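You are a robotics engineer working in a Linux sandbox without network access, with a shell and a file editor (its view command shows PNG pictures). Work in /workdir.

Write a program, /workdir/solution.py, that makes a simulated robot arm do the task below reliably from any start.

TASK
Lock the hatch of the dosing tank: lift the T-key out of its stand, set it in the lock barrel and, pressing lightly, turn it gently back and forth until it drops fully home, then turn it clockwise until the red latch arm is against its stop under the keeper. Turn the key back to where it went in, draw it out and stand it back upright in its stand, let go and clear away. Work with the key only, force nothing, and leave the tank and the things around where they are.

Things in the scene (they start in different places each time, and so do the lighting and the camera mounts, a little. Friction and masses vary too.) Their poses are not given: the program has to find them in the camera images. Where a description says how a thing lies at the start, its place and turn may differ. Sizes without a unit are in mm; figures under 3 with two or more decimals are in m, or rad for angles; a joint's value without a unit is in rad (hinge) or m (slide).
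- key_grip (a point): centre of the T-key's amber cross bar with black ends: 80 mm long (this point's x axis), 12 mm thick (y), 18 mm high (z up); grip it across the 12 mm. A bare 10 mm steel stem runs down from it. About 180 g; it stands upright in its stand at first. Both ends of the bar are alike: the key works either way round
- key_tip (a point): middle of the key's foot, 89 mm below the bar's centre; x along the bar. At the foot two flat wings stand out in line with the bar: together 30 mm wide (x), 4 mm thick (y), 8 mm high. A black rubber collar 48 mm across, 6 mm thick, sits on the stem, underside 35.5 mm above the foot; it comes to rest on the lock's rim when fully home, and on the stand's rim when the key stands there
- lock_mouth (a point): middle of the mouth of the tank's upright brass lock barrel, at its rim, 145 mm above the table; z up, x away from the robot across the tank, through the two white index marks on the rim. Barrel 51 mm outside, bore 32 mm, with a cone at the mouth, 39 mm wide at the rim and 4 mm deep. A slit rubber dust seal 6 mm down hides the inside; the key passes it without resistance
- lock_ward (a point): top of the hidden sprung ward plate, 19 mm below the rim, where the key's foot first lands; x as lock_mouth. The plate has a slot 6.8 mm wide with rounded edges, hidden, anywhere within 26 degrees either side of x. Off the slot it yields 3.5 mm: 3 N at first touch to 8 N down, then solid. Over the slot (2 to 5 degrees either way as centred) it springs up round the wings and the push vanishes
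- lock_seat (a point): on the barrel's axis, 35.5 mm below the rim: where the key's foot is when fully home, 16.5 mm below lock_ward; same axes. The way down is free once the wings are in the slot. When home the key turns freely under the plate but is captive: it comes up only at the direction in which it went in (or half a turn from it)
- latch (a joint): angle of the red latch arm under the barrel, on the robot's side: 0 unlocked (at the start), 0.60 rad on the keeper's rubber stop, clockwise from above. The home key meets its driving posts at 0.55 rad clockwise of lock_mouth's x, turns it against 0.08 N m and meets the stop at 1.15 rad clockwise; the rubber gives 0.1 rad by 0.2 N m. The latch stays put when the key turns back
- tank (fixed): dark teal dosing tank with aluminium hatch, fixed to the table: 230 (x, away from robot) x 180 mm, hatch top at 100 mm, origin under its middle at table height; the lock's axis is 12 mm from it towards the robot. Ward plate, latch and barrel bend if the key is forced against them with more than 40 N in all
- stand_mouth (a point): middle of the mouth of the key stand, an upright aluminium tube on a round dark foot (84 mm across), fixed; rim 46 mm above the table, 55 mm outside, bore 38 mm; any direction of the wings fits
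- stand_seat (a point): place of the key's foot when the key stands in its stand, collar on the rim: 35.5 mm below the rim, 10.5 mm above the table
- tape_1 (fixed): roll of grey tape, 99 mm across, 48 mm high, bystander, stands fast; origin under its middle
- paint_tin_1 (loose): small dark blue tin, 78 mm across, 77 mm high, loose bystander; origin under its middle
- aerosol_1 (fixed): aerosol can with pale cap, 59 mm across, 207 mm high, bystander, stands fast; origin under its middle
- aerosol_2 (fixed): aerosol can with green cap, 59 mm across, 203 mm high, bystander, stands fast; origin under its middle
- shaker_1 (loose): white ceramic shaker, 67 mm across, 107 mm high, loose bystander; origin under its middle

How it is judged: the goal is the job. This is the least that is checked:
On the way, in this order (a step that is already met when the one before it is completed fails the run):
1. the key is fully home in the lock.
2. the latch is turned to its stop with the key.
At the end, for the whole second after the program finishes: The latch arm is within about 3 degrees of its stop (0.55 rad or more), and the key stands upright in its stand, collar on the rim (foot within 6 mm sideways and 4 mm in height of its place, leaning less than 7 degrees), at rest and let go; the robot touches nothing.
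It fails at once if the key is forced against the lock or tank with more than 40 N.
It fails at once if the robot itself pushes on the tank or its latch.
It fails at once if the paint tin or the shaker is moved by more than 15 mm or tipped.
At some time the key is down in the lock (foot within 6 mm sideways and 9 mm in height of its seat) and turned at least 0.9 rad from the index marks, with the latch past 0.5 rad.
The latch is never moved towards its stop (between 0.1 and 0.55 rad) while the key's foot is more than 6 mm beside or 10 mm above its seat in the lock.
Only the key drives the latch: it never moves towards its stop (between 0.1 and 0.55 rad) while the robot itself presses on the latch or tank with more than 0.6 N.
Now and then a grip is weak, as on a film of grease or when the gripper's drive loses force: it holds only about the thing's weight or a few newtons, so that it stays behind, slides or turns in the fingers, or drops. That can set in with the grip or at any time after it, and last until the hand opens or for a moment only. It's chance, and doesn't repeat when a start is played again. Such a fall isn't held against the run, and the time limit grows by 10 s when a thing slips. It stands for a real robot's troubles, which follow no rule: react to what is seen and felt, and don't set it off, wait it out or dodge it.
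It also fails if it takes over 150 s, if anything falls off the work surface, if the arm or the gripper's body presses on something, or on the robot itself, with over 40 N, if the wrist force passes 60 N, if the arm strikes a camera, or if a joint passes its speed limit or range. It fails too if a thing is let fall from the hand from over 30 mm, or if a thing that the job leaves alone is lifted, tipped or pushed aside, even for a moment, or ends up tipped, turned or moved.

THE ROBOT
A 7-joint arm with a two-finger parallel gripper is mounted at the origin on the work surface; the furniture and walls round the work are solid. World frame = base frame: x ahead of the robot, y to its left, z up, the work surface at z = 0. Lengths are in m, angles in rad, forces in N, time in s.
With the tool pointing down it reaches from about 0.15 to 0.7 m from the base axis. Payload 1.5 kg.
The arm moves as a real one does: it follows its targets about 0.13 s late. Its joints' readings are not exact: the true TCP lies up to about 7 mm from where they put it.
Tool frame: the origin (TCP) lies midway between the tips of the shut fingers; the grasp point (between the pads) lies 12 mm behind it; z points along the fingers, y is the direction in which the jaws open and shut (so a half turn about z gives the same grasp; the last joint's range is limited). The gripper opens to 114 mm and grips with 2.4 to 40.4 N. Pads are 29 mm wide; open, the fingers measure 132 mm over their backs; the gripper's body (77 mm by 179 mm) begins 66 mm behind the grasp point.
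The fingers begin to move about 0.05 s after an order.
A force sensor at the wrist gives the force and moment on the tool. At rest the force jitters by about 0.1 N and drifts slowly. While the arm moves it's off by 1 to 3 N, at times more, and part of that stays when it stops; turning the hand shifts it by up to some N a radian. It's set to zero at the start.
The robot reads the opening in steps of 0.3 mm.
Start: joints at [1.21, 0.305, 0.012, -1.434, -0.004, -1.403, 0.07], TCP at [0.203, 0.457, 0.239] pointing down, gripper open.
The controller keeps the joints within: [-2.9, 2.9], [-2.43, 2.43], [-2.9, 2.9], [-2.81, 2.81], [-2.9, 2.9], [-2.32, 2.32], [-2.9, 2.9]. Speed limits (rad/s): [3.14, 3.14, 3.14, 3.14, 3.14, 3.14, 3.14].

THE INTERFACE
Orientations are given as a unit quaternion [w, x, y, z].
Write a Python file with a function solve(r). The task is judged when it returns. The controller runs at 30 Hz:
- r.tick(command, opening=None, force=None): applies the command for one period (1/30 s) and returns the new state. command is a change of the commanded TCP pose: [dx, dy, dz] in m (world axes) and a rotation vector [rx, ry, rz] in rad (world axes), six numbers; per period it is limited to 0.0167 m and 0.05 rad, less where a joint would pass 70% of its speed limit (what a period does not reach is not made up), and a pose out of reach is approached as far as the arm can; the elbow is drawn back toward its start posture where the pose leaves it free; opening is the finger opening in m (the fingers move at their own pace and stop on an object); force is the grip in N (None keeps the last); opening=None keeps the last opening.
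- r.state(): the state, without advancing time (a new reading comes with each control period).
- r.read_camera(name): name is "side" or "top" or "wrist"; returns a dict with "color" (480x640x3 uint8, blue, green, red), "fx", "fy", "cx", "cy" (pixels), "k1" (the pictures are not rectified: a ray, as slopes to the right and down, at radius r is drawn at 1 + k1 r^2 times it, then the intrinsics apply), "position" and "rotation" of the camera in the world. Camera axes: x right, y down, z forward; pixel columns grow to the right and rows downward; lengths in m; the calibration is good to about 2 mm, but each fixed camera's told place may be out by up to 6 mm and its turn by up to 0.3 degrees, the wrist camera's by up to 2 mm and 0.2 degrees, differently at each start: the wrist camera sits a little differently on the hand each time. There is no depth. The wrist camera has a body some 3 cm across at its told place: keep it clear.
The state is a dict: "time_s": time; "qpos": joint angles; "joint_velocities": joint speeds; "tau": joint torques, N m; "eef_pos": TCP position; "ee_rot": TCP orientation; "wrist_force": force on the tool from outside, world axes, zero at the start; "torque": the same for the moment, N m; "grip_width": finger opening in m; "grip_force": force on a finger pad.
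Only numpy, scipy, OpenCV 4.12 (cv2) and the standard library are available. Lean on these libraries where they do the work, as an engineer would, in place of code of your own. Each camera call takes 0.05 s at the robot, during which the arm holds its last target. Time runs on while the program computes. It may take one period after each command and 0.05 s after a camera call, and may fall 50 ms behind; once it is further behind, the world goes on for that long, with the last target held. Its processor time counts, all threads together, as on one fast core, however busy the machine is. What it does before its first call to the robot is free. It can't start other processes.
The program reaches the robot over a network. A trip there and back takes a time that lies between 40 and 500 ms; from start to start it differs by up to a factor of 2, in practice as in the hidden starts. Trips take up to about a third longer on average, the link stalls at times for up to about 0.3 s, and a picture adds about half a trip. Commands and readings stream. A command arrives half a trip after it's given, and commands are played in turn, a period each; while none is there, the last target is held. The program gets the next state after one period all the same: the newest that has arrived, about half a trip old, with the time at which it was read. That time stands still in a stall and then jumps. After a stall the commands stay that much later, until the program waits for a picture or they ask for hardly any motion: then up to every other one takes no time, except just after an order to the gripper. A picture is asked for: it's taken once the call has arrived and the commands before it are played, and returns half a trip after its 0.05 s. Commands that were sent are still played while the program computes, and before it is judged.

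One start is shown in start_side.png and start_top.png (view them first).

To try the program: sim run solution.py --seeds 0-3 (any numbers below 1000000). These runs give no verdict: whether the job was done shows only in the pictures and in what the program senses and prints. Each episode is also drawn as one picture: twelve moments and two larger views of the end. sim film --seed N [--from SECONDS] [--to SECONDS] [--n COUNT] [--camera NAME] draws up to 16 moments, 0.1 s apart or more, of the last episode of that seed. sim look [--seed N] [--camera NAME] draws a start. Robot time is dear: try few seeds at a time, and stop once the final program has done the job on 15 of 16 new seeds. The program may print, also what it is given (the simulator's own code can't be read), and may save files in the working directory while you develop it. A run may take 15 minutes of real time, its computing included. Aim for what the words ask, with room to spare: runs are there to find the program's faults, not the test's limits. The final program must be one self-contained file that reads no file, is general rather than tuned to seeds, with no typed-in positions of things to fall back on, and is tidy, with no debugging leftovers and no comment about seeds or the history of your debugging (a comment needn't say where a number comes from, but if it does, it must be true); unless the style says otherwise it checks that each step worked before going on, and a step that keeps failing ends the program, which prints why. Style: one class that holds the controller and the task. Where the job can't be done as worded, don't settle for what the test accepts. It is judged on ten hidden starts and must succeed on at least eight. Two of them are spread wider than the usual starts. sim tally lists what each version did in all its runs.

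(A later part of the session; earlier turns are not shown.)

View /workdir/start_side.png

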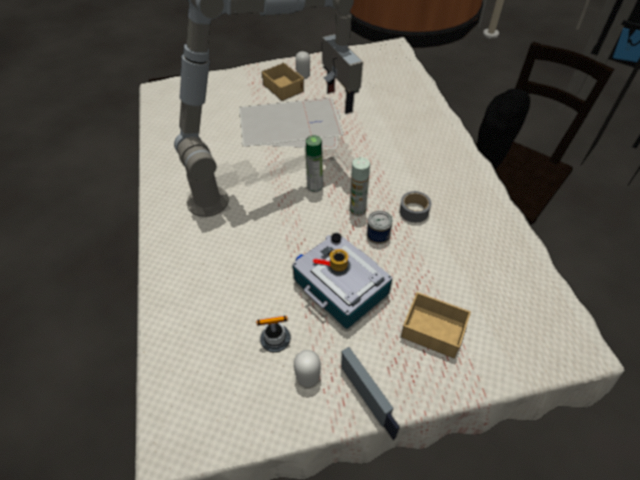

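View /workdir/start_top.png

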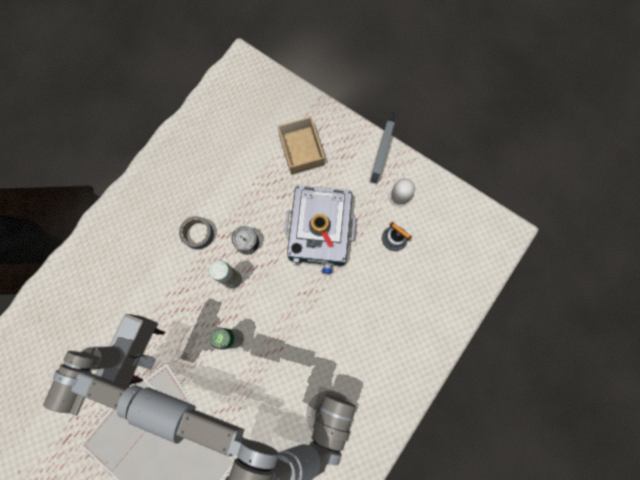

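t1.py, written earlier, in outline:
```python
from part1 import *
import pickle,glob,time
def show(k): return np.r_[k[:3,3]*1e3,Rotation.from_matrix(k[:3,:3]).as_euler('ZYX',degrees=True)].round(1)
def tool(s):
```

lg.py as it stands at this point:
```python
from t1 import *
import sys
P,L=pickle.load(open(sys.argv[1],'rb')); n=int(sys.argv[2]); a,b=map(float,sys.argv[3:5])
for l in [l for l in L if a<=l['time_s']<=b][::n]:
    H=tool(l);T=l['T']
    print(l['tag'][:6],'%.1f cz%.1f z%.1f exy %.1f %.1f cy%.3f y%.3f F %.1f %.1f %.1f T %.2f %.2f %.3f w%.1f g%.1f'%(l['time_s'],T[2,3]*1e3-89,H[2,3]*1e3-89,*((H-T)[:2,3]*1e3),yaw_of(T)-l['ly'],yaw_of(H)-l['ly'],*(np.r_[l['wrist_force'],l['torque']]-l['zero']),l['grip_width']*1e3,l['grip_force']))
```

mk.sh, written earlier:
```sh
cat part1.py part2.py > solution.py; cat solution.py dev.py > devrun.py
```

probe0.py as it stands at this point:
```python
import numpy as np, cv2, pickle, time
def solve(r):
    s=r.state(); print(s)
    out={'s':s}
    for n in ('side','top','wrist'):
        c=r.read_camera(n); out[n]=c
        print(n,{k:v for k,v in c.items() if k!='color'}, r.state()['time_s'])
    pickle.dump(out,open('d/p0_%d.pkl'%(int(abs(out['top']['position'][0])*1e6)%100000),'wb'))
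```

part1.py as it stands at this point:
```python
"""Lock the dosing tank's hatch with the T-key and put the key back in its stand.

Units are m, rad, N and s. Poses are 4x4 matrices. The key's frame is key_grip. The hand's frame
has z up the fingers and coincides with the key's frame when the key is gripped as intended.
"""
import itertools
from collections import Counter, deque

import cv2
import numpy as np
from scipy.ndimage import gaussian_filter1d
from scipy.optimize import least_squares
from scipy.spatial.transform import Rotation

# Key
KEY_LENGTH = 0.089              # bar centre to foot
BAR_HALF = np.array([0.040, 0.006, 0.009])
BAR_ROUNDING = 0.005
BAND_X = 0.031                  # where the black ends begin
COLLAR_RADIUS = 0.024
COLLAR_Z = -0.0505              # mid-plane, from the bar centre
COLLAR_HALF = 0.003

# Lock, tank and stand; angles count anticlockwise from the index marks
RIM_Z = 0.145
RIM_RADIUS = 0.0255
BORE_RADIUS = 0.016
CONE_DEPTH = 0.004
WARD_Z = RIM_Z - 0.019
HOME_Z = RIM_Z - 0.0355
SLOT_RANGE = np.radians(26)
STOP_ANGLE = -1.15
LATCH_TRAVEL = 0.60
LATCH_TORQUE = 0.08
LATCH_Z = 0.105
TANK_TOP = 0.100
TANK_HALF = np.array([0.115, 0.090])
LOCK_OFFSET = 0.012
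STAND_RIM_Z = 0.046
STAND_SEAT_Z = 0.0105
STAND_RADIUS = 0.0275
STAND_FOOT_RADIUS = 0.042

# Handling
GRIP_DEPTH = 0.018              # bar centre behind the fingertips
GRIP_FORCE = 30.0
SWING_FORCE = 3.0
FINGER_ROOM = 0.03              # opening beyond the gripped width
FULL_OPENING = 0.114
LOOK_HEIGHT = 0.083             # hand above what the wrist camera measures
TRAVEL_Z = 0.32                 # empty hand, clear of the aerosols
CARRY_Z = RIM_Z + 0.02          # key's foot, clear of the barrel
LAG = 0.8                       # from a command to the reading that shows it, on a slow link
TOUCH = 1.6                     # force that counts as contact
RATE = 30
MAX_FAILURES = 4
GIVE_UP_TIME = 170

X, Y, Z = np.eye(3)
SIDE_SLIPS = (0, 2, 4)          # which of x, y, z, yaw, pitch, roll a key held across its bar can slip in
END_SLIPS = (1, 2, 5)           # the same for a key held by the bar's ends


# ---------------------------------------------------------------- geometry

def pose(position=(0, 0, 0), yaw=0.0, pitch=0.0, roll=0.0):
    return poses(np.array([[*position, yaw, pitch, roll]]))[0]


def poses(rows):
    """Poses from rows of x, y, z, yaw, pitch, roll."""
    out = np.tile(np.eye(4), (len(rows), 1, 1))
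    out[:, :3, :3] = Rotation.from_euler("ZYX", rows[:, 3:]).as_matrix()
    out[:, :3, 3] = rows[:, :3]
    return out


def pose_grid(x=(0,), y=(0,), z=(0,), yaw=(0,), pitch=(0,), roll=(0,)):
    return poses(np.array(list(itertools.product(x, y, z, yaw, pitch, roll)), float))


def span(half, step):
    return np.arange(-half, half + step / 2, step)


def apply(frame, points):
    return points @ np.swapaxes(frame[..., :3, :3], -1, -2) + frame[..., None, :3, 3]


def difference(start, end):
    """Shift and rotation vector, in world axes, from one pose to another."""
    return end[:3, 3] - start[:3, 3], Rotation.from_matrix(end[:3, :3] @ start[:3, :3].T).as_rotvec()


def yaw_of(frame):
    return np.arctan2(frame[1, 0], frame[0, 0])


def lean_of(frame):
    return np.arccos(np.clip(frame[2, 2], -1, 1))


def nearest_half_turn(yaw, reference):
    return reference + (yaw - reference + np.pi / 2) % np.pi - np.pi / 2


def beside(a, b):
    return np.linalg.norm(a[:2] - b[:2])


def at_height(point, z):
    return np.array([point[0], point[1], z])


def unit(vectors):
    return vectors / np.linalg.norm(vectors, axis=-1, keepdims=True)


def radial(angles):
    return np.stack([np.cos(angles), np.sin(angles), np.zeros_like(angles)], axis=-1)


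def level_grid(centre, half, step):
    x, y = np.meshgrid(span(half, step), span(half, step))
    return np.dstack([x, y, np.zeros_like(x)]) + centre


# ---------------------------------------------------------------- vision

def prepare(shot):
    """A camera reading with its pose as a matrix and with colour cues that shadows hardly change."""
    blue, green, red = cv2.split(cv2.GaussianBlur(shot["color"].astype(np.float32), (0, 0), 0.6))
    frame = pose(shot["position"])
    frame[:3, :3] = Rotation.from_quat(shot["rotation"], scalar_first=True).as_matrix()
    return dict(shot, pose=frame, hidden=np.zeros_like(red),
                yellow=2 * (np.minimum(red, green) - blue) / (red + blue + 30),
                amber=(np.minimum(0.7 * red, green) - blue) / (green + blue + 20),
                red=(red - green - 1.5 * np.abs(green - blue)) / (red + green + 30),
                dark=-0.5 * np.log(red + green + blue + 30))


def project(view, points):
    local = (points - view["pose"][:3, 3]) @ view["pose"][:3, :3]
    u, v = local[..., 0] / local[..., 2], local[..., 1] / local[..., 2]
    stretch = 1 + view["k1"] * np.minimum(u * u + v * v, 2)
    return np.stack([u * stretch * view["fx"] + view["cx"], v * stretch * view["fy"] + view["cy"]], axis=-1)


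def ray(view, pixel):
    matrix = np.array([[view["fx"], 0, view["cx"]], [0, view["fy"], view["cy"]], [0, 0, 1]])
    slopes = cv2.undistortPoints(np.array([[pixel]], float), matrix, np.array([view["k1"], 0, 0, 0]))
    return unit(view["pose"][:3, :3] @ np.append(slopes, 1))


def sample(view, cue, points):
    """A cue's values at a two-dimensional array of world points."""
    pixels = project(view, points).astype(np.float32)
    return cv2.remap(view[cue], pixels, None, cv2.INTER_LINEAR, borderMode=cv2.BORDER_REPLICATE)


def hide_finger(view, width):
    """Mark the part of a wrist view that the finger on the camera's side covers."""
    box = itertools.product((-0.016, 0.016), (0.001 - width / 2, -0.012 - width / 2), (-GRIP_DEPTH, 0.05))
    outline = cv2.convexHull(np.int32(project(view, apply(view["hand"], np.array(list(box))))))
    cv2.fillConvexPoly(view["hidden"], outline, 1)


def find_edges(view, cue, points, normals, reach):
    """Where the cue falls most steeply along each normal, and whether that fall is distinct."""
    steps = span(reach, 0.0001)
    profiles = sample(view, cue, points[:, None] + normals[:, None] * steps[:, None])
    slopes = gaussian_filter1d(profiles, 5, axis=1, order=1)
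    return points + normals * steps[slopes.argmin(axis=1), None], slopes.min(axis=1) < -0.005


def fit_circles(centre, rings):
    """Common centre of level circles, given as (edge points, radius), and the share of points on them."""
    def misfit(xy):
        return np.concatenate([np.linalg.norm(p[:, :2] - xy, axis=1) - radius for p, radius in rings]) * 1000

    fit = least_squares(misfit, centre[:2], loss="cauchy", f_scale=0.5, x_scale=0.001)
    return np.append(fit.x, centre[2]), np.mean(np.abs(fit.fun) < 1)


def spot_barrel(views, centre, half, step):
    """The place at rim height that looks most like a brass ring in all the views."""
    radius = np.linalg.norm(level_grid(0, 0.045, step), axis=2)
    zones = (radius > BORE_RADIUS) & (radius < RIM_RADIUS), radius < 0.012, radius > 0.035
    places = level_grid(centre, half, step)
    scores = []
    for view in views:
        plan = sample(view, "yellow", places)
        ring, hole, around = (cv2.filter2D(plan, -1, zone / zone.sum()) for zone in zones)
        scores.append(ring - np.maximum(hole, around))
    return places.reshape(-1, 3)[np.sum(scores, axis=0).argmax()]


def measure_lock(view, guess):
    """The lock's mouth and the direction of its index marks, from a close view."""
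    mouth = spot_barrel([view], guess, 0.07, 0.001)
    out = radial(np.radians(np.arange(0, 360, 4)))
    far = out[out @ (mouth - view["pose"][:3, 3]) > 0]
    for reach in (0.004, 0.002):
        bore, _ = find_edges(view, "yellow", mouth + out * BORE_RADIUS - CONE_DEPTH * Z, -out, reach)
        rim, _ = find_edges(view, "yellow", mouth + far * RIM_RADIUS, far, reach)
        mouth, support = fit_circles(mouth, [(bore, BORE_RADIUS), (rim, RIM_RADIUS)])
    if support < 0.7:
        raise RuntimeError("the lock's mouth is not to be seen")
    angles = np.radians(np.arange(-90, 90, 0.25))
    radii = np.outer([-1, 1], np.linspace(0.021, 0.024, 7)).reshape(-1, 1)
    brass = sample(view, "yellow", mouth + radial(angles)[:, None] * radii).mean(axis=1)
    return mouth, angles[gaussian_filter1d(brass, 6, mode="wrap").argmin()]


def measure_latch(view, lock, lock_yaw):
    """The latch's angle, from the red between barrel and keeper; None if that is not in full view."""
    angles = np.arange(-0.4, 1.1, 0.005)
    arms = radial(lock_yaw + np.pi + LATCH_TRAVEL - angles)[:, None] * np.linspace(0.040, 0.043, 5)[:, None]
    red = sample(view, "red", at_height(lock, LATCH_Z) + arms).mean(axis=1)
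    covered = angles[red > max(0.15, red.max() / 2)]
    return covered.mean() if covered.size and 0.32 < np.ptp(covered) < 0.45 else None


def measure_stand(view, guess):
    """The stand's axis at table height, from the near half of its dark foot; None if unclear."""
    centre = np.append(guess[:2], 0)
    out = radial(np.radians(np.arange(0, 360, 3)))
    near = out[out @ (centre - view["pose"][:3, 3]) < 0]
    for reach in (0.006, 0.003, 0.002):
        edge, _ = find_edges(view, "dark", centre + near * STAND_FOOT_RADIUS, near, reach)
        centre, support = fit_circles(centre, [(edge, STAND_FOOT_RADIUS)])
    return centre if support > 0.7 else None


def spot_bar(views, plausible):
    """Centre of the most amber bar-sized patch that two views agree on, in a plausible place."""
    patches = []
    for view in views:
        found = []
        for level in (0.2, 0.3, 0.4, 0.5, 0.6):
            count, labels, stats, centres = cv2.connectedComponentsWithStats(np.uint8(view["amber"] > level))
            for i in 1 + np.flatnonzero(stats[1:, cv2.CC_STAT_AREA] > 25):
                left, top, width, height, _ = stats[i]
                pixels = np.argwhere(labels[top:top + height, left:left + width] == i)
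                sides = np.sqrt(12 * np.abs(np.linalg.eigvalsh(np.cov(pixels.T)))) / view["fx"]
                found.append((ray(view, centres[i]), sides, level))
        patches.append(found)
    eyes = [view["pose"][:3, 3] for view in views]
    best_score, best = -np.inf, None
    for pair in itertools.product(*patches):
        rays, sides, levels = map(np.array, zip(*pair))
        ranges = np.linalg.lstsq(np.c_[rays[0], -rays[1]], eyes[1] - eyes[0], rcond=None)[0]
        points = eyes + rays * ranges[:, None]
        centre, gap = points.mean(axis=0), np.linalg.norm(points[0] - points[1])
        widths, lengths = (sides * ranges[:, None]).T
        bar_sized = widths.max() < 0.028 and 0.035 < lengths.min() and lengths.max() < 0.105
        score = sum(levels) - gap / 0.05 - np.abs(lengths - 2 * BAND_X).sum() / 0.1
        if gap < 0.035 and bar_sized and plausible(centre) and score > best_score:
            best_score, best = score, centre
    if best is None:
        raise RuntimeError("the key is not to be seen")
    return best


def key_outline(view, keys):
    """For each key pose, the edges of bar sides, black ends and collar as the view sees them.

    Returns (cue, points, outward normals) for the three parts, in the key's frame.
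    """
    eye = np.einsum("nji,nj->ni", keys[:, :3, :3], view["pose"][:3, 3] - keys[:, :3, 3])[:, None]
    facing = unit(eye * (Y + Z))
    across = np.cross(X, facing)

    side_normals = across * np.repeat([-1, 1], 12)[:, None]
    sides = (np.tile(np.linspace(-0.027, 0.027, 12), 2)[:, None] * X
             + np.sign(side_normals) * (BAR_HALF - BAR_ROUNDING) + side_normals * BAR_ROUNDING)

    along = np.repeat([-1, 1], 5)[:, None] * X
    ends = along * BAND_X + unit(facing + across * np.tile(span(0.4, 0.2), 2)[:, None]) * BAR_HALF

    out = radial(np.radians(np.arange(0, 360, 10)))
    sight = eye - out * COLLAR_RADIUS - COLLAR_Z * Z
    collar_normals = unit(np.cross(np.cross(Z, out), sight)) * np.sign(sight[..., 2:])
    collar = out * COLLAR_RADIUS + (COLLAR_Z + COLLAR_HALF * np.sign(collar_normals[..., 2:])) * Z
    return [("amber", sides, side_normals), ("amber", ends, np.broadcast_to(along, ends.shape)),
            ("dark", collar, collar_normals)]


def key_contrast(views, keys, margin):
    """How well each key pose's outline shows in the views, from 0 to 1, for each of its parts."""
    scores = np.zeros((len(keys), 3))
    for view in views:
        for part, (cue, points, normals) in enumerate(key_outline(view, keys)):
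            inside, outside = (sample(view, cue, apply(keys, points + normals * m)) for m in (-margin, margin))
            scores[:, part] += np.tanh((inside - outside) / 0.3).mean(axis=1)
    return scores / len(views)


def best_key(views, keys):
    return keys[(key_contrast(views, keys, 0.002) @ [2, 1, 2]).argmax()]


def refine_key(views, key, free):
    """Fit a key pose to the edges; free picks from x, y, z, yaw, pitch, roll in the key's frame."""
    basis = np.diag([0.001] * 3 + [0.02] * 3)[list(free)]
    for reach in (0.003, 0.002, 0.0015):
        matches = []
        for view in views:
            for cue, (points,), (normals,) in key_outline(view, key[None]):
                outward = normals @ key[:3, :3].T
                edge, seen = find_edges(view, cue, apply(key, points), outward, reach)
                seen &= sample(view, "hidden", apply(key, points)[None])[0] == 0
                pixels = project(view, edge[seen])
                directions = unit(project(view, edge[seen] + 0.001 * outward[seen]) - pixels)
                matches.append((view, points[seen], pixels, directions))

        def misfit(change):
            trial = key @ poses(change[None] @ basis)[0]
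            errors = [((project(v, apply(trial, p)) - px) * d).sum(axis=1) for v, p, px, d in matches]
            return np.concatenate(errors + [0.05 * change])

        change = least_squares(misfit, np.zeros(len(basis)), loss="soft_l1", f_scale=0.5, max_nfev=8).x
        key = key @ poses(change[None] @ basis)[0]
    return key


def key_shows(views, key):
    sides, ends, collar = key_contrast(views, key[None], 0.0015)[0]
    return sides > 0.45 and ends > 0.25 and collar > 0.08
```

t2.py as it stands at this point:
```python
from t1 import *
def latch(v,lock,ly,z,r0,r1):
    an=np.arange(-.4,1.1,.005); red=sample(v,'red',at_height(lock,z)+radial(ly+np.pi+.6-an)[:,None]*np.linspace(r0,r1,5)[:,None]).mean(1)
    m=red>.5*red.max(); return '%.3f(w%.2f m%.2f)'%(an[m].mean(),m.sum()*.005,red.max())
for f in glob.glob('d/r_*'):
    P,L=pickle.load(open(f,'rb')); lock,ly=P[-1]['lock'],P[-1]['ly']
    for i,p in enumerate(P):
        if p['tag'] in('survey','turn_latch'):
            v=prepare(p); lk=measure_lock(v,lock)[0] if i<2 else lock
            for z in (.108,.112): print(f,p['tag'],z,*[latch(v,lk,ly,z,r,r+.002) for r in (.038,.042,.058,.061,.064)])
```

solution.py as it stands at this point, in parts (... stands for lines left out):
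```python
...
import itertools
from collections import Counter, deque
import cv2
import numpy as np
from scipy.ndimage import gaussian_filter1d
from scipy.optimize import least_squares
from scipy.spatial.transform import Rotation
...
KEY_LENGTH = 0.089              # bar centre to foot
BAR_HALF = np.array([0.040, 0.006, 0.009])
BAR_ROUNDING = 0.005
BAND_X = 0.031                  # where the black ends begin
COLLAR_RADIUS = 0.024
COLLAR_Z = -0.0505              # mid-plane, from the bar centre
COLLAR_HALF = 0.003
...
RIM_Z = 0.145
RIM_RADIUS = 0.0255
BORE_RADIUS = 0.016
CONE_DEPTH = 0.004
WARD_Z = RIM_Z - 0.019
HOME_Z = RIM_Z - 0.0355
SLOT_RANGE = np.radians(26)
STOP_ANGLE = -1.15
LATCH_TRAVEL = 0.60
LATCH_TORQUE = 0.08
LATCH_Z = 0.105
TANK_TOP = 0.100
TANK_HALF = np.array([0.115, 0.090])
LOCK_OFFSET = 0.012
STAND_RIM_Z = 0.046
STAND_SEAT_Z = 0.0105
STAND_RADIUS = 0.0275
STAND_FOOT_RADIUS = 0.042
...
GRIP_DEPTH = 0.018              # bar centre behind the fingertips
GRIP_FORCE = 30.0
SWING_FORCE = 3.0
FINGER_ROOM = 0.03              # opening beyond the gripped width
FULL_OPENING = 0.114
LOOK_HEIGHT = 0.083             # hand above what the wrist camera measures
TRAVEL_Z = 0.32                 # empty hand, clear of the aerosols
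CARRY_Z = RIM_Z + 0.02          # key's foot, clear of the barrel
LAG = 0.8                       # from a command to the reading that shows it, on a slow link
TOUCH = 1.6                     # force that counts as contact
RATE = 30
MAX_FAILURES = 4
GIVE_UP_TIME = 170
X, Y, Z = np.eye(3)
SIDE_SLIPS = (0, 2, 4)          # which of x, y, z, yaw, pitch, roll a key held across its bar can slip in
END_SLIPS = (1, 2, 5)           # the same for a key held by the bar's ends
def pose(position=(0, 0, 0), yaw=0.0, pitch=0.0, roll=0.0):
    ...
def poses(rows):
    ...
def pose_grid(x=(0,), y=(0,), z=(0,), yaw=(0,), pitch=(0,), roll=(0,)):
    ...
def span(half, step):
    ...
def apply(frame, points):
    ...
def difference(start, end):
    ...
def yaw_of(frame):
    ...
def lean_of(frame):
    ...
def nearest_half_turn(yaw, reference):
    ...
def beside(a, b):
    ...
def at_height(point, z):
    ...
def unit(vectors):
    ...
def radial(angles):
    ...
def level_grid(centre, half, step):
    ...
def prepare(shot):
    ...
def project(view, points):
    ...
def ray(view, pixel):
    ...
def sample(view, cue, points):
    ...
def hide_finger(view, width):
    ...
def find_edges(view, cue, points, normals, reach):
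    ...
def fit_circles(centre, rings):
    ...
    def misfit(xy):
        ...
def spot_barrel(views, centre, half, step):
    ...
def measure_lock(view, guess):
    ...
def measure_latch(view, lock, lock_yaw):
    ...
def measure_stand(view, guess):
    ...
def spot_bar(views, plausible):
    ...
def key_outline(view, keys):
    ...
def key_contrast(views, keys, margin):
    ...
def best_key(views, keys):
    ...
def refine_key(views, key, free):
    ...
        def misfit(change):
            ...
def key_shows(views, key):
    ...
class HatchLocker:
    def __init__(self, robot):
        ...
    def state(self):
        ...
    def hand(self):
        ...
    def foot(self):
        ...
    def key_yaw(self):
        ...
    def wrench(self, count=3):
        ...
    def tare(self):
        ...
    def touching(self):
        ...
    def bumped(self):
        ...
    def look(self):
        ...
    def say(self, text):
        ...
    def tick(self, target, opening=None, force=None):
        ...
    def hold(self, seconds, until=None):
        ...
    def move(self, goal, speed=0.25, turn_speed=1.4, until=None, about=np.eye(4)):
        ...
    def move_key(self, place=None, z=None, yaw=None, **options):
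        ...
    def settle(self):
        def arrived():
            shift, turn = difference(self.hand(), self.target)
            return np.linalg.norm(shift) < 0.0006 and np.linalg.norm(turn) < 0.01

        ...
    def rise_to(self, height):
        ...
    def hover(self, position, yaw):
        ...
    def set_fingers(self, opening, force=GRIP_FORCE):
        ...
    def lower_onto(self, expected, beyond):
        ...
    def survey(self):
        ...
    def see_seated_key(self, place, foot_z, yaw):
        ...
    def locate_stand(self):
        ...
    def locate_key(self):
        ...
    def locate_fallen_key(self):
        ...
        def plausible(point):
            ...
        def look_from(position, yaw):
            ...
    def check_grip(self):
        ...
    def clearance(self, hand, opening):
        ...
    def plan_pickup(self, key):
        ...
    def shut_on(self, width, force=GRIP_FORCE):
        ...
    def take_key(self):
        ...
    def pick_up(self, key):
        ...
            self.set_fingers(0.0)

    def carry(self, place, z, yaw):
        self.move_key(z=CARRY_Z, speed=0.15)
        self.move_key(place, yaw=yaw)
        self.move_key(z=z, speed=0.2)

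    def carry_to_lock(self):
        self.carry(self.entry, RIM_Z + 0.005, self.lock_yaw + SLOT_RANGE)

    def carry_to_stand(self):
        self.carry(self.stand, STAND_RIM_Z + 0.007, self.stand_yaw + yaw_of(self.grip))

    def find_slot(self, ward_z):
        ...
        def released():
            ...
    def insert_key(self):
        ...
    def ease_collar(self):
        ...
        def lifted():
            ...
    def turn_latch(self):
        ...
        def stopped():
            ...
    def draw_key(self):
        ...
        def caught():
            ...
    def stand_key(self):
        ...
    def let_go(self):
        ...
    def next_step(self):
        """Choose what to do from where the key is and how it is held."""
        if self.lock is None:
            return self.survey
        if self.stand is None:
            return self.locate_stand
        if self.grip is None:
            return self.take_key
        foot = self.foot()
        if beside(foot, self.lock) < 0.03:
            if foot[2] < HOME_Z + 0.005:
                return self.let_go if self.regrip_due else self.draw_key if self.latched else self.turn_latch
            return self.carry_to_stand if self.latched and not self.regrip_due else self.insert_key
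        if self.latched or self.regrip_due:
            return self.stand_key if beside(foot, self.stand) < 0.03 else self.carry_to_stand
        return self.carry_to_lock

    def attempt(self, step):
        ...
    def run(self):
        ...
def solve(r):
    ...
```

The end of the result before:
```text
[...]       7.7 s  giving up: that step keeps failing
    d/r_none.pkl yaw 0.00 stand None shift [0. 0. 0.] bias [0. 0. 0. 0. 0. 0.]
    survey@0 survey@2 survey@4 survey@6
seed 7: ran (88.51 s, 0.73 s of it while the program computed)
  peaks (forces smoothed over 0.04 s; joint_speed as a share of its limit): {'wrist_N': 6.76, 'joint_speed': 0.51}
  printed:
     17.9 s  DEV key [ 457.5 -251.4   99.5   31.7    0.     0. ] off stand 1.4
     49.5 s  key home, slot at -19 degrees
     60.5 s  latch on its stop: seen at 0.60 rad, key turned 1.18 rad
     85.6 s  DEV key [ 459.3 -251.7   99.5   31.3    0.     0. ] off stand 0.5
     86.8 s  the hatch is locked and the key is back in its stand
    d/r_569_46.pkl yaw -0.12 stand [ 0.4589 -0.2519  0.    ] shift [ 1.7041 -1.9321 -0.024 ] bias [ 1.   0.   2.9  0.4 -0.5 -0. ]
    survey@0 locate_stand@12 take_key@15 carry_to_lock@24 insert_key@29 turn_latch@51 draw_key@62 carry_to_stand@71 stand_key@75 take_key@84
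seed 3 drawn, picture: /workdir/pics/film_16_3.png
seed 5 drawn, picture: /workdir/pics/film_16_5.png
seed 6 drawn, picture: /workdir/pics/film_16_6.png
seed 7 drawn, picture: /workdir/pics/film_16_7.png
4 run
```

```bash
cd /workdir; cat > probe0.py <<'E'
import pickle
def solve(r):
    out={n:r.read_camera(n) for n in ('side','top')}; f='d/p0_%d.pkl'%(int(abs(out['top']['position'][0])*1e6)%100000)
    pickle.dump(out,open(f,'wb')); print(f)
E
sim run probe0.py --seeds 6-29 | grep -E 'd/p0' | tr -d '\n'; echo; cat > t3.py <<'E'
from t1 import *
ims=[]
for f in sorted(glob.glob('d/p0*')):
    P=pickle.load(open(f,'rb')); V=[prepare(P[k]) for k in('top','side')]; t=time.process_time(); lock=spot_barrel(V,RIM_Z*Z,.8,.003)
    try: bar=spot_bar(V,lambda p: beside(p, lock) > TANK_HALF[1] and 0.04 < p[2] < 0.16)
    except RuntimeError: bar=None
    print(f,lock,bar,'%.2f'%(time.process_time()-t)); col=[]
    for v in V:
        G=level_grid(np.array([.48,-.17,.11]),.3,.0033); im=sample(v,'color',G)
        for p in (lock,bar):
            if p is not None: cv2.circle(im,((p-G[0,0])[:2]/.0033).astype(int),16,(0,255,0),1)
        im=im[::-1].copy(); cv2.putText(im,f[5:-4],(0,170),0,.5,(255,0,0)); col.append(im)
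    ims.append(np.vstack(col))
while len(ims)%10: ims.append(ims[0]*0)
cv2.imwrite('v.png',np.vstack([np.hstack(ims[i:i+10]) for i in range(0,len(ims),10)]))
E
python3 t3.py; python3 lg.py d/r_558_-46.pkl 2 23.8 25.3
```

View /workdir/v.png

```text
    d/p0_7627.pkl    d/p0_24558.pkl    d/p0_98719.pkl    d/p0_97448.pkl    d/p0_12459.pkl    d/p0_765.pkl    d/p0_4437.pkl    d/p0_23606.pkl    d/p0_99593.pkl    d/p0_3355.pkl    d/p0_97301.pkl    d/p0_20515.pkl    d/p0_94358.pkl    d/p0_4870.pkl    d/p0_29875.pkl    d/p0_22429.pkl    d/p0_25821.pkl    d/p0_6740.pkl    d/p0_21958.pkl    d/p0_5264.pkl    d/p0_2359.pkl    d/p0_11822.pkl    d/p0_94874.pkl    d/p0_23109.pkl
d/p0_11822.pkl [0.517 0.079 0.145] [ 0.3795 -0.267   0.0911] 0.20
d/p0_12459.pkl [ 0.49  -0.002  0.145] [ 0.4048 -0.198   0.1078] 0.16
d/p0_20515.pkl [0.502 0.031 0.145] [ 0.4024 -0.1591  0.091 ] 0.16
d/p0_21958.pkl [ 0.475 -0.083  0.145] [ 0.4872 -0.3106  0.0732] 0.16
d/p0_22429.pkl [0.583 0.001 0.145] [ 0.5282 -0.2392  0.103 ] 0.16
d/p0_23109.pkl [0.409 0.094 0.145] [ 0.3787 -0.3233  0.099 ] 0.16
d/p0_23238.pkl [ 0.547 -0.014  0.145] [ 0.562  -0.2669  0.0706] 0.16
d/p0_23461.pkl [ 0.574 -0.035  0.145] [ 0.4612 -0.3298  0.1037] 0.16
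d/p0_2359.pkl [ 0.577 -0.008  0.145] [ 0.4231 -0.2748  0.0868] 0.16
d/p0_23606.pkl [ 0.562 -0.047  0.145] [ 0.4496 -0.1873  0.1079] 0.17
d/p0_24558.pkl [0.565 0.046 0.145] [ 0.4543 -0.2476  0.1024] 0.15
d/p0_24760.pkl [ 0.559 -0.05   0.145] [ 0.4882 -0.3061  0.0989] 0.14
d/p0_25428.pkl [ 0.538 -0.059  0.145] [ 0.3955 -0.2664  0.0907] 0.15
d/p0_25821.pkl [ 0.592 -0.02   0.145] [ 0.4709 -0.2165  0.0998] 0.15
d/p0_29875.pkl [ 0.49  -0.101  0.145] None 0.16
d/p0_3355.pkl [ 0.502 -0.029  0.145] None 0.18
d/p0_4437.pkl [ 0.49  -0.032  0.145] [ 0.3841 -0.2136  0.099 ] 0.17
d/p0_4870.pkl [0.46  0.124 0.145] [ 0.3608 -0.3336  0.0797] 0.16
d/p0_5264.pkl [0.589 0.016 0.145] [ 0.3543 -0.2309  0.105 ] 0.16
d/p0_6740.pkl [0.517 0.001 0.145] [ 0.537  -0.1687  0.1034] 0.16
d/p0_7627.pkl [0.502 0.106 0.145] None 0.15
d/p0_765.pkl [ 0.565 -0.05   0.145] [ 0.4266 -0.2987  0.0912] 0.16
d/p0_94358.pkl [ 0.424 -0.035  0.145] [ 0.5074 -0.2848  0.0949] 0.15
d/p0_94874.pkl [0.466 0.091 0.145] [ 0.5289 -0.1643  0.0907] 0.15
d/p0_9510.pkl [0.544 0.034 0.145] [ 0.4058 -0.1609  0.0969] 0.17
d/p0_97301.pkl [ 0.583 -0.02   0.145] [ 0.3709 -0.2474  0.0888] 0.16
d/p0_97448.pkl [ 0.484 -0.059  0.145] [ 0.38   -0.2732  0.1032] 0.15
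d/p0_98719.pkl [ 0.598 -0.002  0.145] [ 0.4216 -0.3678  0.0982] 0.16
d/p0_99593.pkl [0.49  0.079 0.145] [ 0.5759 -0.2011  0.0836] 0.13
d/p0_99847.pkl [ 0.499 -0.005  0.145] [ 0.4776 -0.4006  0.0811] 0.17
take_k 24.2 cz10.6 z10.4 exy -0.2 0.1 cy1.176 y1.177 F 0.1 0.2 -2.2 T -0.01 0.00 0.003 w11.7 g17.0
take_k 24.2 cz11.3 z10.4 exy -0.3 0.1 cy1.176 y1.177 F -0.1 0.3 -2.0 T -0.01 0.01 -0.011 w11.7 g17.0
take_k 24.3 cz12.5 z10.4 exy -0.4 0.1 cy1.176 y1.177 F -0.1 -0.0 -2.3 T -0.03 0.02 0.004 w11.7 g17.0
take_k 24.4 cz14.1 z10.4 exy -0.5 0.1 cy1.176 y1.177 F 0.0 0.1 -2.2 T -0.02 0.01 -0.003 w11.7 g17.0
take_k 24.4 cz16.0 z10.4 exy -0.6 0.1 cy1.176 y1.177 F -0.0 -0.0 -2.2 T -0.01 0.01 -0.003 w11.7 g17.0
take_k 24.5 cz18.0 z10.4 exy -0.8 0.1 cy1.176 y1.177 F -0.1 0.3 -2.2 T -0.01 0.00 0.009 w11.7 g17.0
take_k 24.6 cz20.0 z10.4 exy -1.0 0.1 cy1.176 y1.177 F -0.2 0.1 -2.3 T -0.02 0.01 0.002 w11.7 g17.0
take_k 24.6 cz21.9 z10.4 exy -1.1 0.2 cy1.176 y1.177 F -0.1 0.0 -2.1 T -0.02 0.00 0.002 w11.7 g30.0
take_k 24.7 cz23.5 z10.4 exy -1.4 0.2 cy1.176 y1.177 F 0.1 -0.1 -2.4 T -0.02 0.02 -0.011 w11.7 g30.0
take_k 24.8 cz24.7 z10.7 exy -1.6 0.3 cy1.176 y1.177 F -0.0 -0.1 -2.4 T -0.03 0.02 -0.008 w11.7 g30.0
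take_k 24.8 cz25.4 z11.2 exy -1.6 0.3 cy1.176 y1.177 F -0.1 0.1 -2.5 T -0.01 -0.01 0.003 w11.7 g30.0
take_k 24.9 cz25.5 z11.7 exy -1.6 0.3 cy1.176 y1.177 F -0.4 0.1 -2.6 T -0.02 0.01 0.004 w11.7 g30.0
take_k 25.0 cz25.5 z12.9 exy -1.5 0.4 cy1.176 y1.177 F -0.1 0.3 -2.6 T -0.02 0.00 -0.010 w11.7 g30.0
take_k 25.0 cz25.5 z14.1 exy -1.4 0.4 cy1.176 y1.177 F -0.0 0.6 -2.4 T -0.01 0.01 -0.003 w11.7 g30.0
take_k 25.1 cz25.5 z15.7 exy -1.3 0.5 cy1.176 y1.177 F -0.0 0.4 -2.7 T -0.01 0.02 -0.003 w11.7 g30.0
take_k 25.2 cz25.5 z17.4 exy -1.1 0.4 cy1.176 y1.177 F -0.2 0.1 -2.9 T -0.01 0.01 0.004 w11.7 g30.0
take_k 25.2 cz25.5 z20.0 exy -0.7 0.2 cy1.176 y1.177 F 0.1 0.4 -2.8 T -0.03 0.01 0.000 w11.7 g30.0
```

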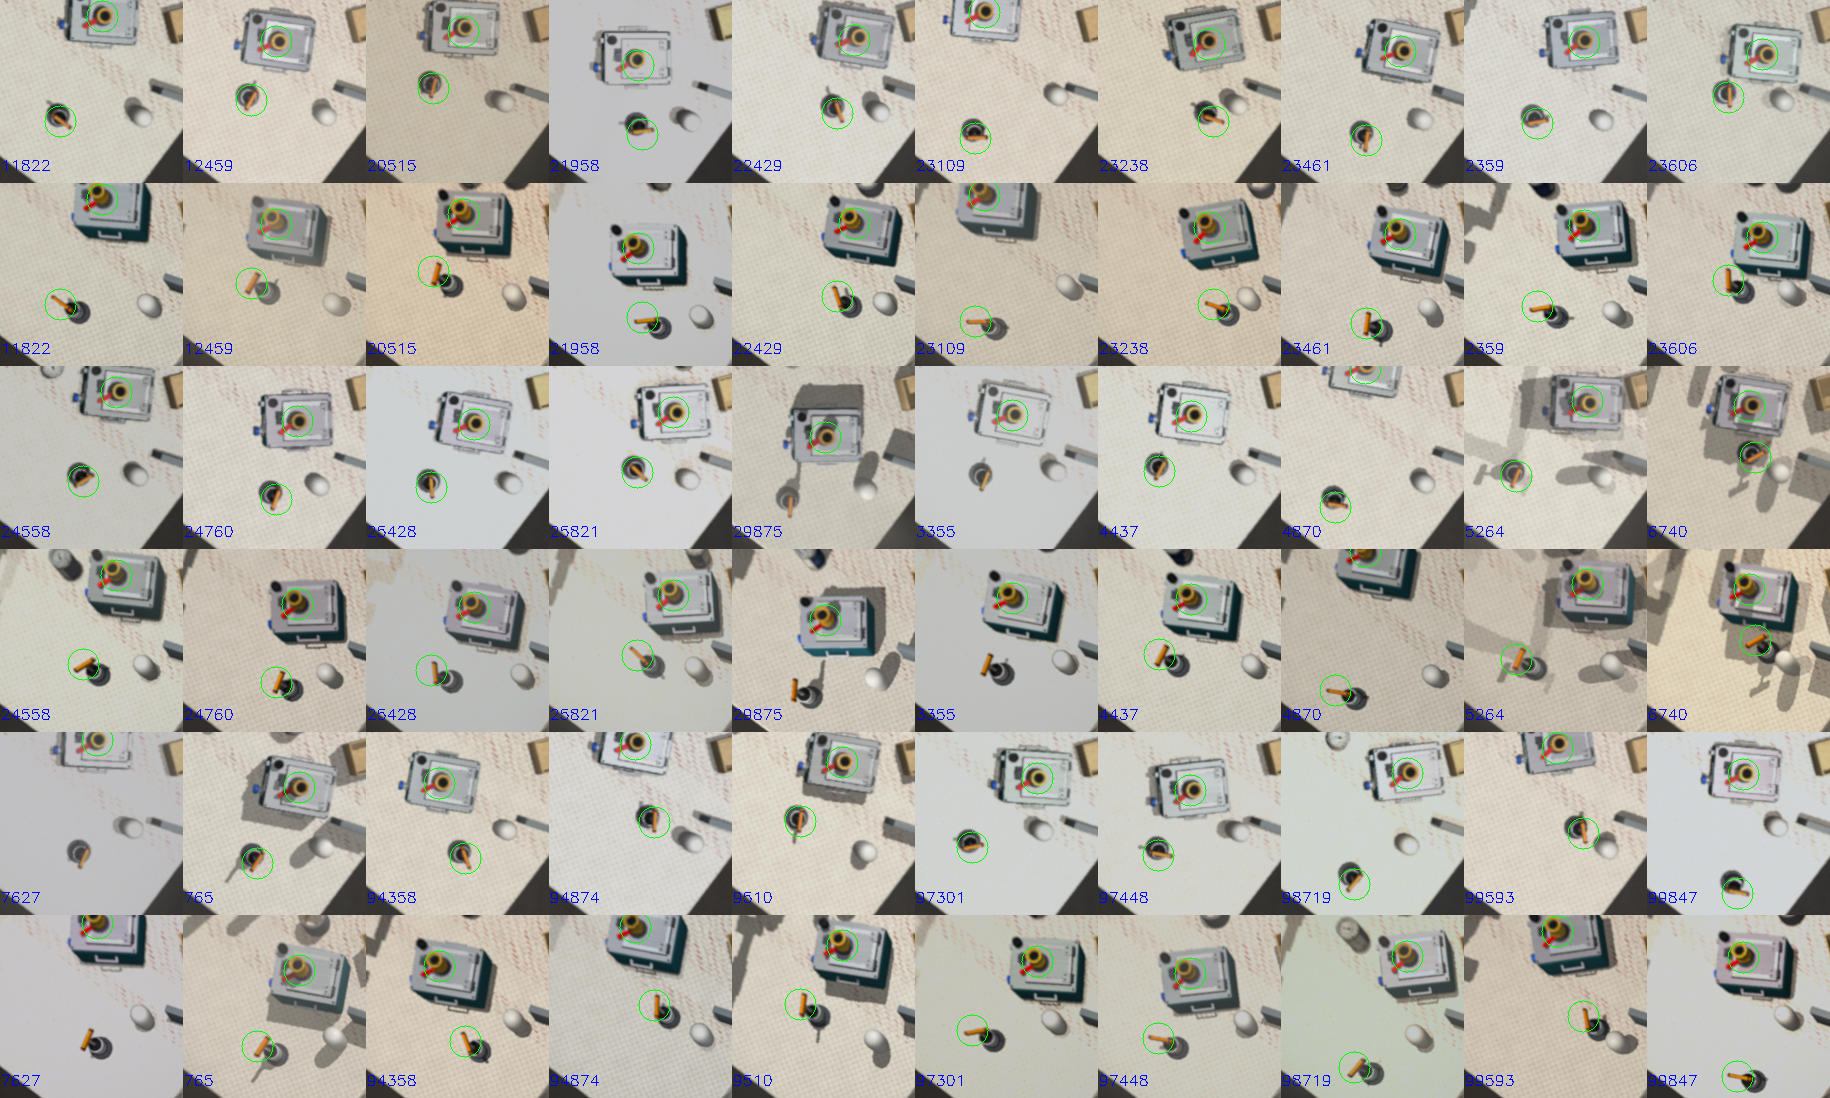

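```bash
cd /workdir; python3 lg.py d/r_558_-46.pkl 4 22 24.3; python3 - <<'E'
s=open('part1.py').read()
s=s.replace('''colour cues that shadows hardly change."""
    blue, green, red = cv2.split(cv2.GaussianBlur(shot["color"].astype(np.float32), (0, 0), 0.6))
''','''colour cues that the light hardly changes."""
    image = cv2.GaussianBlur(shot["color"].astype(np.float32), (0, 0), 0.6)
    small = cv2.resize(image, None, fx=0.2, fy=0.2, interpolation=cv2.INTER_AREA)
    black, white = np.percentile(small, (0.3, 85), axis=(0, 1)).astype(np.float32)
    haze = max(black.mean() - 10, 0)
    blue, green, red = cv2.split(np.maximum(image - haze, 0) * (140 / (white - haze)))
''')
s=s.replace("for level in (0.2, 0.3, 0.4, 0.5, 0.6):","for level in (0.05, 0.1, 0.15, 0.2, 0.3, 0.4, 0.5, 0.6):")
s=s.replace('''                found.append((ray(view, centres[i]), sides, level))
        patches.append(found)''','''                if 1.8 * sides[0] < sides[1] < 12 * sides[0]:
                    found.append((ray(view, centres[i]), sides, level))
        patches.append(found[-40:])''')
open('part1.py','w').write(s)
E
python3 t3.py; python3 -c "
from t1 import *
import os
for f in glob.glob('d/r_5*'):
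    P,L=pickle.load(open(f,'rb')); print(f,[np.percentile(cv2.blur(p['color'],(5,5)),(.3,85)).round() for p in P[::4]])
ims=[pickle.load(open('d/p0_%s.pkl'%n,'rb'))[c]['color'] for n,c in (('7627','top'),('29875','top'),('12459','side'))]
cv2.imwrite('w.png',np.hstack(ims))"
```

View /workdir/w.png

```text
take_k 22.0 cz10.5 z10.8 exy -0.3 0.1 cy1.176 y1.177 F -0.1 0.0 -0.9 T -0.01 0.02 0.003 w42.1 g0.0
take_k 22.1 cz10.5 z10.2 exy -0.4 0.2 cy1.176 y1.177 F -0.2 -0.2 -0.8 T -0.02 0.02 -0.006 w42.1 g0.0
take_k 22.3 cz10.5 z9.9 exy -0.8 0.4 cy1.176 y1.177 F -0.2 -0.1 -0.6 T -0.01 0.02 -0.007 w42.1 g0.0
take_k 22.4 cz10.5 z9.7 exy -1.1 0.6 cy1.176 y1.177 F -0.2 0.0 -0.6 T -0.01 0.02 -0.005 w42.1 g0.0
take_k 22.5 cz10.5 z9.3 exy -1.5 0.8 cy1.176 y1.177 F -0.2 0.1 -0.3 T -0.02 0.02 0.006 w41.7 g0.0
take_k 22.7 cz10.5 z9.4 exy -1.3 0.7 cy1.176 y1.177 F -0.1 0.0 -0.5 T -0.01 0.02 -0.004 w32.4 g0.0
take_k 22.8 cz10.5 z9.9 exy -0.7 0.4 cy1.176 y1.177 F -0.0 0.1 -0.6 T -0.03 0.03 -0.002 w15.9 g0.0
take_k 22.9 cz10.5 z10.0 exy -0.4 0.3 cy1.176 y1.176 F 0.3 -0.2 -1.2 T -0.04 -0.01 -0.000 w11.7 g30.0
take_k 23.1 cz10.5 z10.0 exy -0.4 0.3 cy1.176 y1.176 F 0.2 0.2 -1.5 T -0.02 -0.01 -0.002 w11.7 g30.0
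take_k 23.2 cz10.5 z10.0 exy -0.4 0.2 cy1.176 y1.176 F 0.2 -0.0 -1.6 T -0.01 0.01 -0.013 w11.7 g30.0
take_k 23.3 cz10.5 z10.0 exy -0.4 0.2 cy1.176 y1.176 F 0.2 0.1 -1.9 T -0.02 0.01 0.000 w11.7 g30.0
take_k 24.2 cz10.8 z10.4 exy -0.2 0.1 cy1.176 y1.177 F 0.0 0.2 -2.1 T -0.01 -0.00 -0.004 w11.7 g17.0
d/p0_11822.pkl [0.517 0.079 0.145] [ 0.3794 -0.267   0.0907] 0.21
d/p0_12459.pkl [ 0.49  -0.002  0.145] [ 0.4042 -0.1983  0.1078] 0.18
d/p0_20515.pkl [0.502 0.031 0.145] [ 0.4026 -0.159   0.0916] 0.19
d/p0_21958.pkl [ 0.475 -0.083  0.145] [ 0.4871 -0.3106  0.0734] 0.18
d/p0_22429.pkl [0.583 0.001 0.145] [ 0.5281 -0.2392  0.1024] 0.18
d/p0_23109.pkl [0.409 0.094 0.145] [ 0.3802 -0.3237  0.1015] 0.18
d/p0_23238.pkl [ 0.547 -0.014  0.145] [ 0.5617 -0.2666  0.0713] 0.19
d/p0_23461.pkl [ 0.574 -0.035  0.145] [ 0.4609 -0.3293  0.1031] 0.19
d/p0_2359.pkl [ 0.577 -0.008  0.145] [ 0.4229 -0.2747  0.0882] 0.18
d/p0_23606.pkl [ 0.562 -0.047  0.145] [ 0.4497 -0.1864  0.1092] 0.16
d/p0_24558.pkl [0.565 0.046 0.145] [ 0.4541 -0.2474  0.1024] 0.18
d/p0_24760.pkl [ 0.559 -0.05   0.145] [ 0.4881 -0.3058  0.099 ] 0.19
d/p0_25428.pkl [ 0.538 -0.059  0.145] [ 0.3949 -0.2687  0.0871] 0.19
d/p0_25821.pkl [ 0.592 -0.02   0.145] [ 0.4705 -0.2163  0.101 ] 0.18
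d/p0_29875.pkl [ 0.49  -0.101  0.145] [ 0.3745 -0.3309  0.094 ] 0.20
d/p0_3355.pkl [ 0.502 -0.029  0.145] [ 0.4113 -0.2463  0.1014] 0.20
d/p0_4437.pkl [ 0.49  -0.032  0.145] [ 0.3842 -0.2129  0.0993] 0.17
d/p0_4870.pkl [0.46  0.124 0.145] [ 0.3603 -0.3337  0.0808] 0.20
d/p0_5264.pkl [0.589 0.016 0.145] [ 0.354  -0.2314  0.105 ] 0.21
d/p0_6740.pkl [0.517 0.001 0.145] [ 0.5363 -0.1691  0.1046] 0.20
d/p0_7627.pkl [0.502 0.106 0.145] [ 0.4597 -0.2801  0.1025] 0.19
d/p0_765.pkl [ 0.565 -0.05   0.145] [ 0.4272 -0.2981  0.0913] 0.17
d/p0_94358.pkl [ 0.424 -0.035  0.145] [ 0.5069 -0.2839  0.094 ] 0.20
d/p0_94874.pkl [0.466 0.091 0.145] [ 0.5292 -0.1632  0.0919] 0.20
d/p0_9510.pkl [0.544 0.034 0.145] [ 0.4058 -0.1609  0.0976] 0.19
d/p0_97301.pkl [ 0.583 -0.02   0.145] [ 0.3699 -0.2477  0.089 ] 0.20
d/p0_97448.pkl [ 0.484 -0.059  0.145] [ 0.3807 -0.2734  0.1045] 0.19
d/p0_98719.pkl [ 0.598 -0.002  0.145] [ 0.4215 -0.3678  0.0979] 0.19
d/p0_99593.pkl [0.49  0.079 0.145] [ 0.576  -0.2019  0.0849] 0.18
d/p0_99847.pkl [ 0.499 -0.005  0.145] [ 0.4762 -0.3998  0.0895] 0.21
d/r_506_-4.pkl [array([  3., 134.]), array([  3., 135.]), array([  4., 150.]), array([  3., 135.])]
d/r_541_31.pkl [array([  4., 129.]), array([  3., 122.]), array([  3., 120.]), array([  4., 134.]), array([  3., 118.])]
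d/r_569_46.pkl [array([  3., 117.]), array([  3., 119.]), array([  3., 132.]), array([  3., 121.])]
d/r_545_-57.pkl [array([  5., 141.]), array([  6., 121.]), array([  9., 124.]), array([  7., 126.])]
d/r_558_-46.pkl [array([  5., 124.]), array([  5., 137.]), array([  5., 156.]), array([  4., 141.])]
d/r_558_-45.pkl [array([  8., 159.]), array([  5., 147.]), array([  6., 156.])]
```

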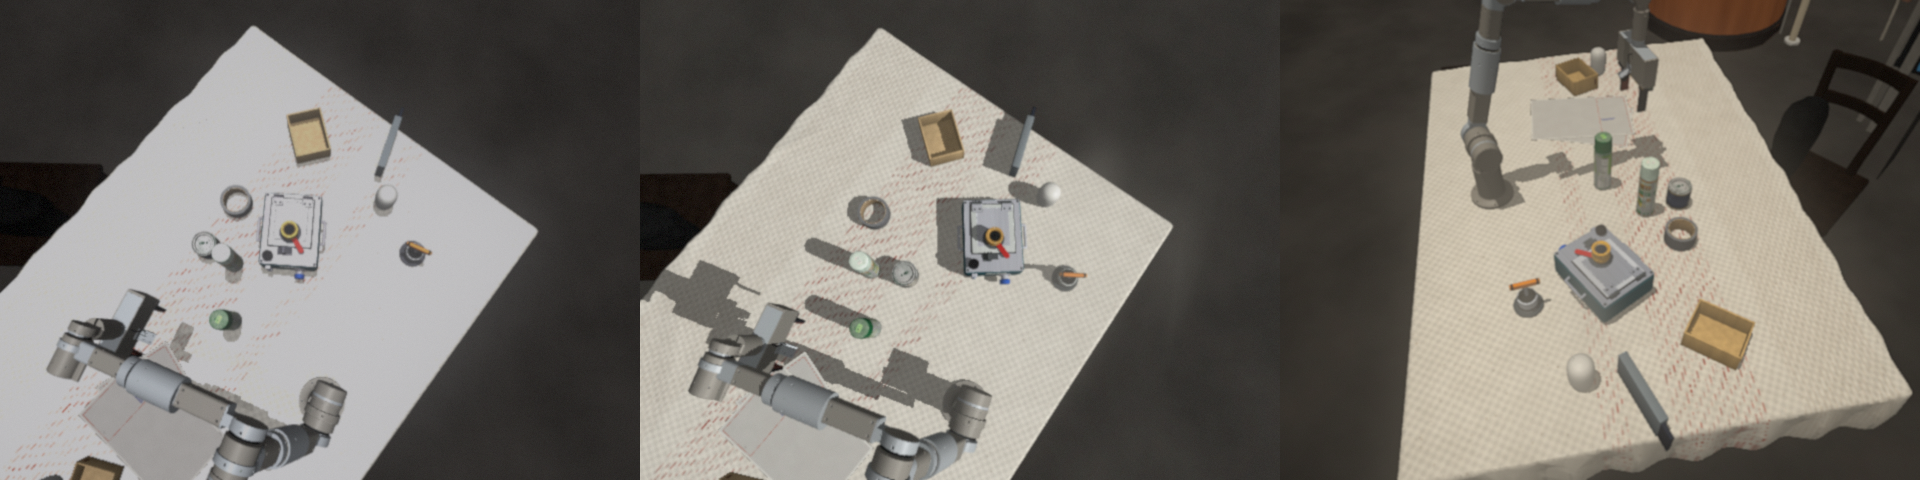

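```bash
cd /workdir; python3 - <<'E'
s=open('part1.py').read()
a=s.index("    small = cv2.resize"); b=s.index("    frame = pose(shot")
s=s[:a]+'''    white = np.percentile(image[::5, ::5], 85, axis=(0, 1))
    blue, green, red = cv2.split(image * np.float32(140 / white))
'''+s[b:]
open('part1.py','w').write(s)
s=open('part2.py').read()
s=s.replace('''            return np.linalg.norm(shift) < 0.0006 and np.linalg.norm(turn) < 0.01
''','''            drift = self.state["eef_pos"] - self.readings[-5]["eef_pos"]
            return np.linalg.norm(shift) < 0.0008 and np.linalg.norm(turn) < 0.01 and np.linalg.norm(drift) < 0.0003
''')
open('part2.py','w').write(s)
E
python3 t3.py | grep -c None
cat > t4.py <<'E'
from t1 import *
for f in ['d/r_506_-4.pkl','d/r_569_46.pkl','d/r_558_-46.pkl']:
  P,L=pickle.load(open(f,'rb')); lock,ly,stand=[P[-1][k] for k in('lock','ly','stand')]
  for a in (0,.35):
    def pr(p):
        yy,xx=np.mgrid[:480,:640]; m=(a*np.exp(-((xx-330)**2+(yy-260)**2)/2/130**2))[...,None]
        return prepare(dict(p,color=(p['color']*(1-m)+m*170+np.random.randn(480,640,3)*a*8).clip(0,255).astype(np.uint8)))
    print(f,a,measure_lock(pr(P[2]),lock))
    for p in P[3:]:
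        v=pr(p)
        if p['grip'] is None and p['s']['grip_width']>.03:
            key=pose(at_height(stand,.0995))
            for half, step, turns in ((0.027, 0.003, span(np.pi / 2, 0.1)), (0.003, 0.001, span(0.1, 0.025))):
                key = best_key([v], key @ pose_grid(x=span(half, step), y=span(half, step), yaw=turns))
            key=refine_key([v],key,(0,1,3,4,5)); print('  ',show(key),key_contrast([v],key[None],.0015),measure_stand(v,key[:3,3]))
        elif p['tag']=='turn_latch': print('   latch',measure_latch(v,lock,ly),key_contrast([v],(tool(p['s'])@p['bias'])[None],.0015))
E
python3 t4.py
cat > inj.py <<'E'
def INJECT(s,opening,force):
    k=len(s.log)
    if not hasattr(s,'ik') and s.tag==TAG and COND(s): s.ik=k; s.say('DEV inject'); return OPEN,force
    if hasattr(s,'ik') and k==s.ik+DUR: return 0.,force
    return opening,force
E
sh mk.sh; (cat devrun.py inj.py; echo "TAG='carry_to_lock';OPEN=.016;DUR=9
COND=lambda s: beside(s.target[:3,3],s.stand)>.06") > injrun.py; sim run injrun.py --seeds 6
```

```text
0
d/r_506_-4.pkl 0 (array([ 0.5079, -0.0056,  0.145 ]), np.float64(-0.0916297857297023))
   [ 483.8 -403.7   99.5  -11.3   -0.1   -0. ] [[0.9491 0.974  0.5232]] [ 0.4865 -0.4008  0.    ]
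   [ 483.5 -403.8   99.5  -11.1   -0.4   -0.4] [[0.969  0.9848 0.7707]] [ 0.4863 -0.4009  0.    ]
   latch 0.605000000000001 [[0.8053 0.9829 0.407 ]]
   latch 0.6075000000000009 [[0.8041 0.9845 0.4335]]
   [ 486.5 -400.8   99.5  -11.2   -0.5   -0.1] [[0.9677 0.9811 0.7222]] [ 0.4862 -0.4011  0.    ]
d/r_506_-4.pkl 0.35 (array([ 0.5078, -0.0055,  0.145 ]), np.float64(-0.0916297857297023))
   [ 483.7 -403.7   99.5  -11.1    0.2   -1.3] [[0.5471 0.7022 0.293 ]] [ 0.4866 -0.4009  0.    ]
   [ 483.5 -403.8   99.5  -11.2   -1.1   -0.7] [[0.6282 0.7615 0.472 ]] [ 0.4864 -0.401   0.    ]
   latch 0.612500000000001 [[0.6105 0.8579 0.2245]]
   latch 0.610000000000001 [[0.6038 0.8652 0.2295]]
   [ 486.6 -400.8   99.5  -11.5   -1.1   -0.2] [[0.6438 0.7681 0.4668]] [ 0.4864 -0.4011  0.    ]
d/r_569_46.pkl 0 (array([0.5715, 0.0479, 0.145 ]), np.float64(-0.1090830782496456))
   [ 457.7 -251.5   99.5   31.1   -0.5    0.6] [[0.9406 0.9484 0.6301]] [ 0.4589 -0.2519  0.    ]
   [ 457.5 -251.4   99.5   31.7    0.    -0.6] [[0.944  0.956  0.7583]] [ 0.4588 -0.252   0.    ]
   latch 0.6000000000000009 [[0.701  0.9639 0.4883]]
   latch 0.6000000000000009 [[0.7513 0.9702 0.4704]]
   [ 459.3 -251.7   99.5   31.3    0.1   -0.5] [[0.9448 0.9688 0.7451]] [ 0.4588 -0.252   0.    ]
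d/r_569_46.pkl 0.35 (array([0.5715, 0.0479, 0.145 ]), np.float64(-0.1090830782496456))
   [ 457.6 -251.5   99.5   31.2   -0.7   -0.1] [[0.4112 0.5297 0.3391]] [ 0.4589 -0.252   0.    ]
   [ 457.5 -251.4   99.5   31.7   -0.4   -0.6] [[0.4415 0.5144 0.4241]] [ 0.459  -0.2519  0.    ]
   latch 0.6025000000000009 [[0.4517 0.8162 0.2588]]
   latch 0.6025000000000009 [[0.4629 0.8166 0.2512]]
   [ 459.2 -251.6   99.5   31.2   -0.6   -0.7] [[0.4498 0.5703 0.3976]] [ 0.459 -0.252  0.   ]
d/r_558_-46.pkl 0 (array([ 0.5598, -0.0445,  0.145 ]), np.float64(0.030543261909900768))
   [ 489.3 -307.3   99.5   68.9    0.2    0.3] [[0.9655 0.9533 0.594 ]] [ 0.4903 -0.3078  0.    ]
   [ 489.1 -307.7   99.5   68.8    0.2   -0.7] [[0.9639 0.9595 0.8104]] [ 0.4903 -0.3081  0.    ]
   latch 0.5950000000000009 [[0.7681 0.9796 0.4393]]
   latch 0.5950000000000009 [[0.7663 0.9767 0.4481]]
   [ 489.8 -307.8   99.5   69.1   -0.1   -0.8] [[0.9612 0.9679 0.8184]] [ 0.4903 -0.3082  0.    ]
d/r_558_-46.pkl 0.35 (array([ 0.5598, -0.0445,  0.145 ]), np.float64(0.030543261909900768))
   [ 489.2 -307.2   99.5   68.9    0.3   -0.4] [[0.5018 0.5756 0.3007]] [ 0.4904 -0.3079  0.    ]
   [ 489.  -307.8   99.5   68.6   -0.1   -0.6] [[0.5349 0.5746 0.4173]] [ 0.4904 -0.3079  0.    ]
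   latch 0.605000000000001 [[0.4872 0.8418 0.2072]]
   latch 0.6200000000000009 [[0.4625 0.8318 0.2111]]
   [ 489.8 -307.9   99.5   69.    -0.5   -0.8] [[0.5209 0.5548 0.4115]] [ 0.4904 -0.308   0.    ]
seed 6: stopped at 63.16 s: the arm or the gripper's body pressed on something with over 40 N (arm upper2 on aerosol_2_c1) (63.16 s, 0.8 s of it while the program computed)
  peaks (forces smoothed over 0.04 s; joint_speed as a share of its limit): {'wrist_N': 11.66, 'joint_speed': 0.76}
  printed:
     18.1 s  DEV key [ 458.8 -285.1   99.5   65.7    0.     0. ] off stand 1.3
     27.3 s  DEV inject
     27.7 s  DEV grip force 0.0 in carry_to_lock
     27.7 s  carry_to_lock: the key is twisting the fingers apart
     28.1 s  check_grip: the key has slipped out of the fingers
     28.2 s  DEV grip force 0.0 in take_key
     40.4 s  DEV key [ 396.9 -111.7    9.3   35.9    0.5 -100.1] off stand 184.9
     51.9 s  DEV grip force 3.0 in take_key
     54.3 s  DEV grip force 30.0 in take_key
     55.7 s  the key does not show clearly in the fingers
    d/r_500_105.pkl yaw -0.06 stand [ 0.46   -0.2855  0.    ] shift [ 1.7894 -1.0141 -0.0202] bias [ 1.1 -0.1  3.4  0.4  0.2 -0. ]
    survey@0 locate_stand@11 take_key@15 carry_to_lock@25 take_key@28 carry_to_stand@56
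seed 6 drawn, picture: /workdir/pics/film_41_6.png
1 run
```

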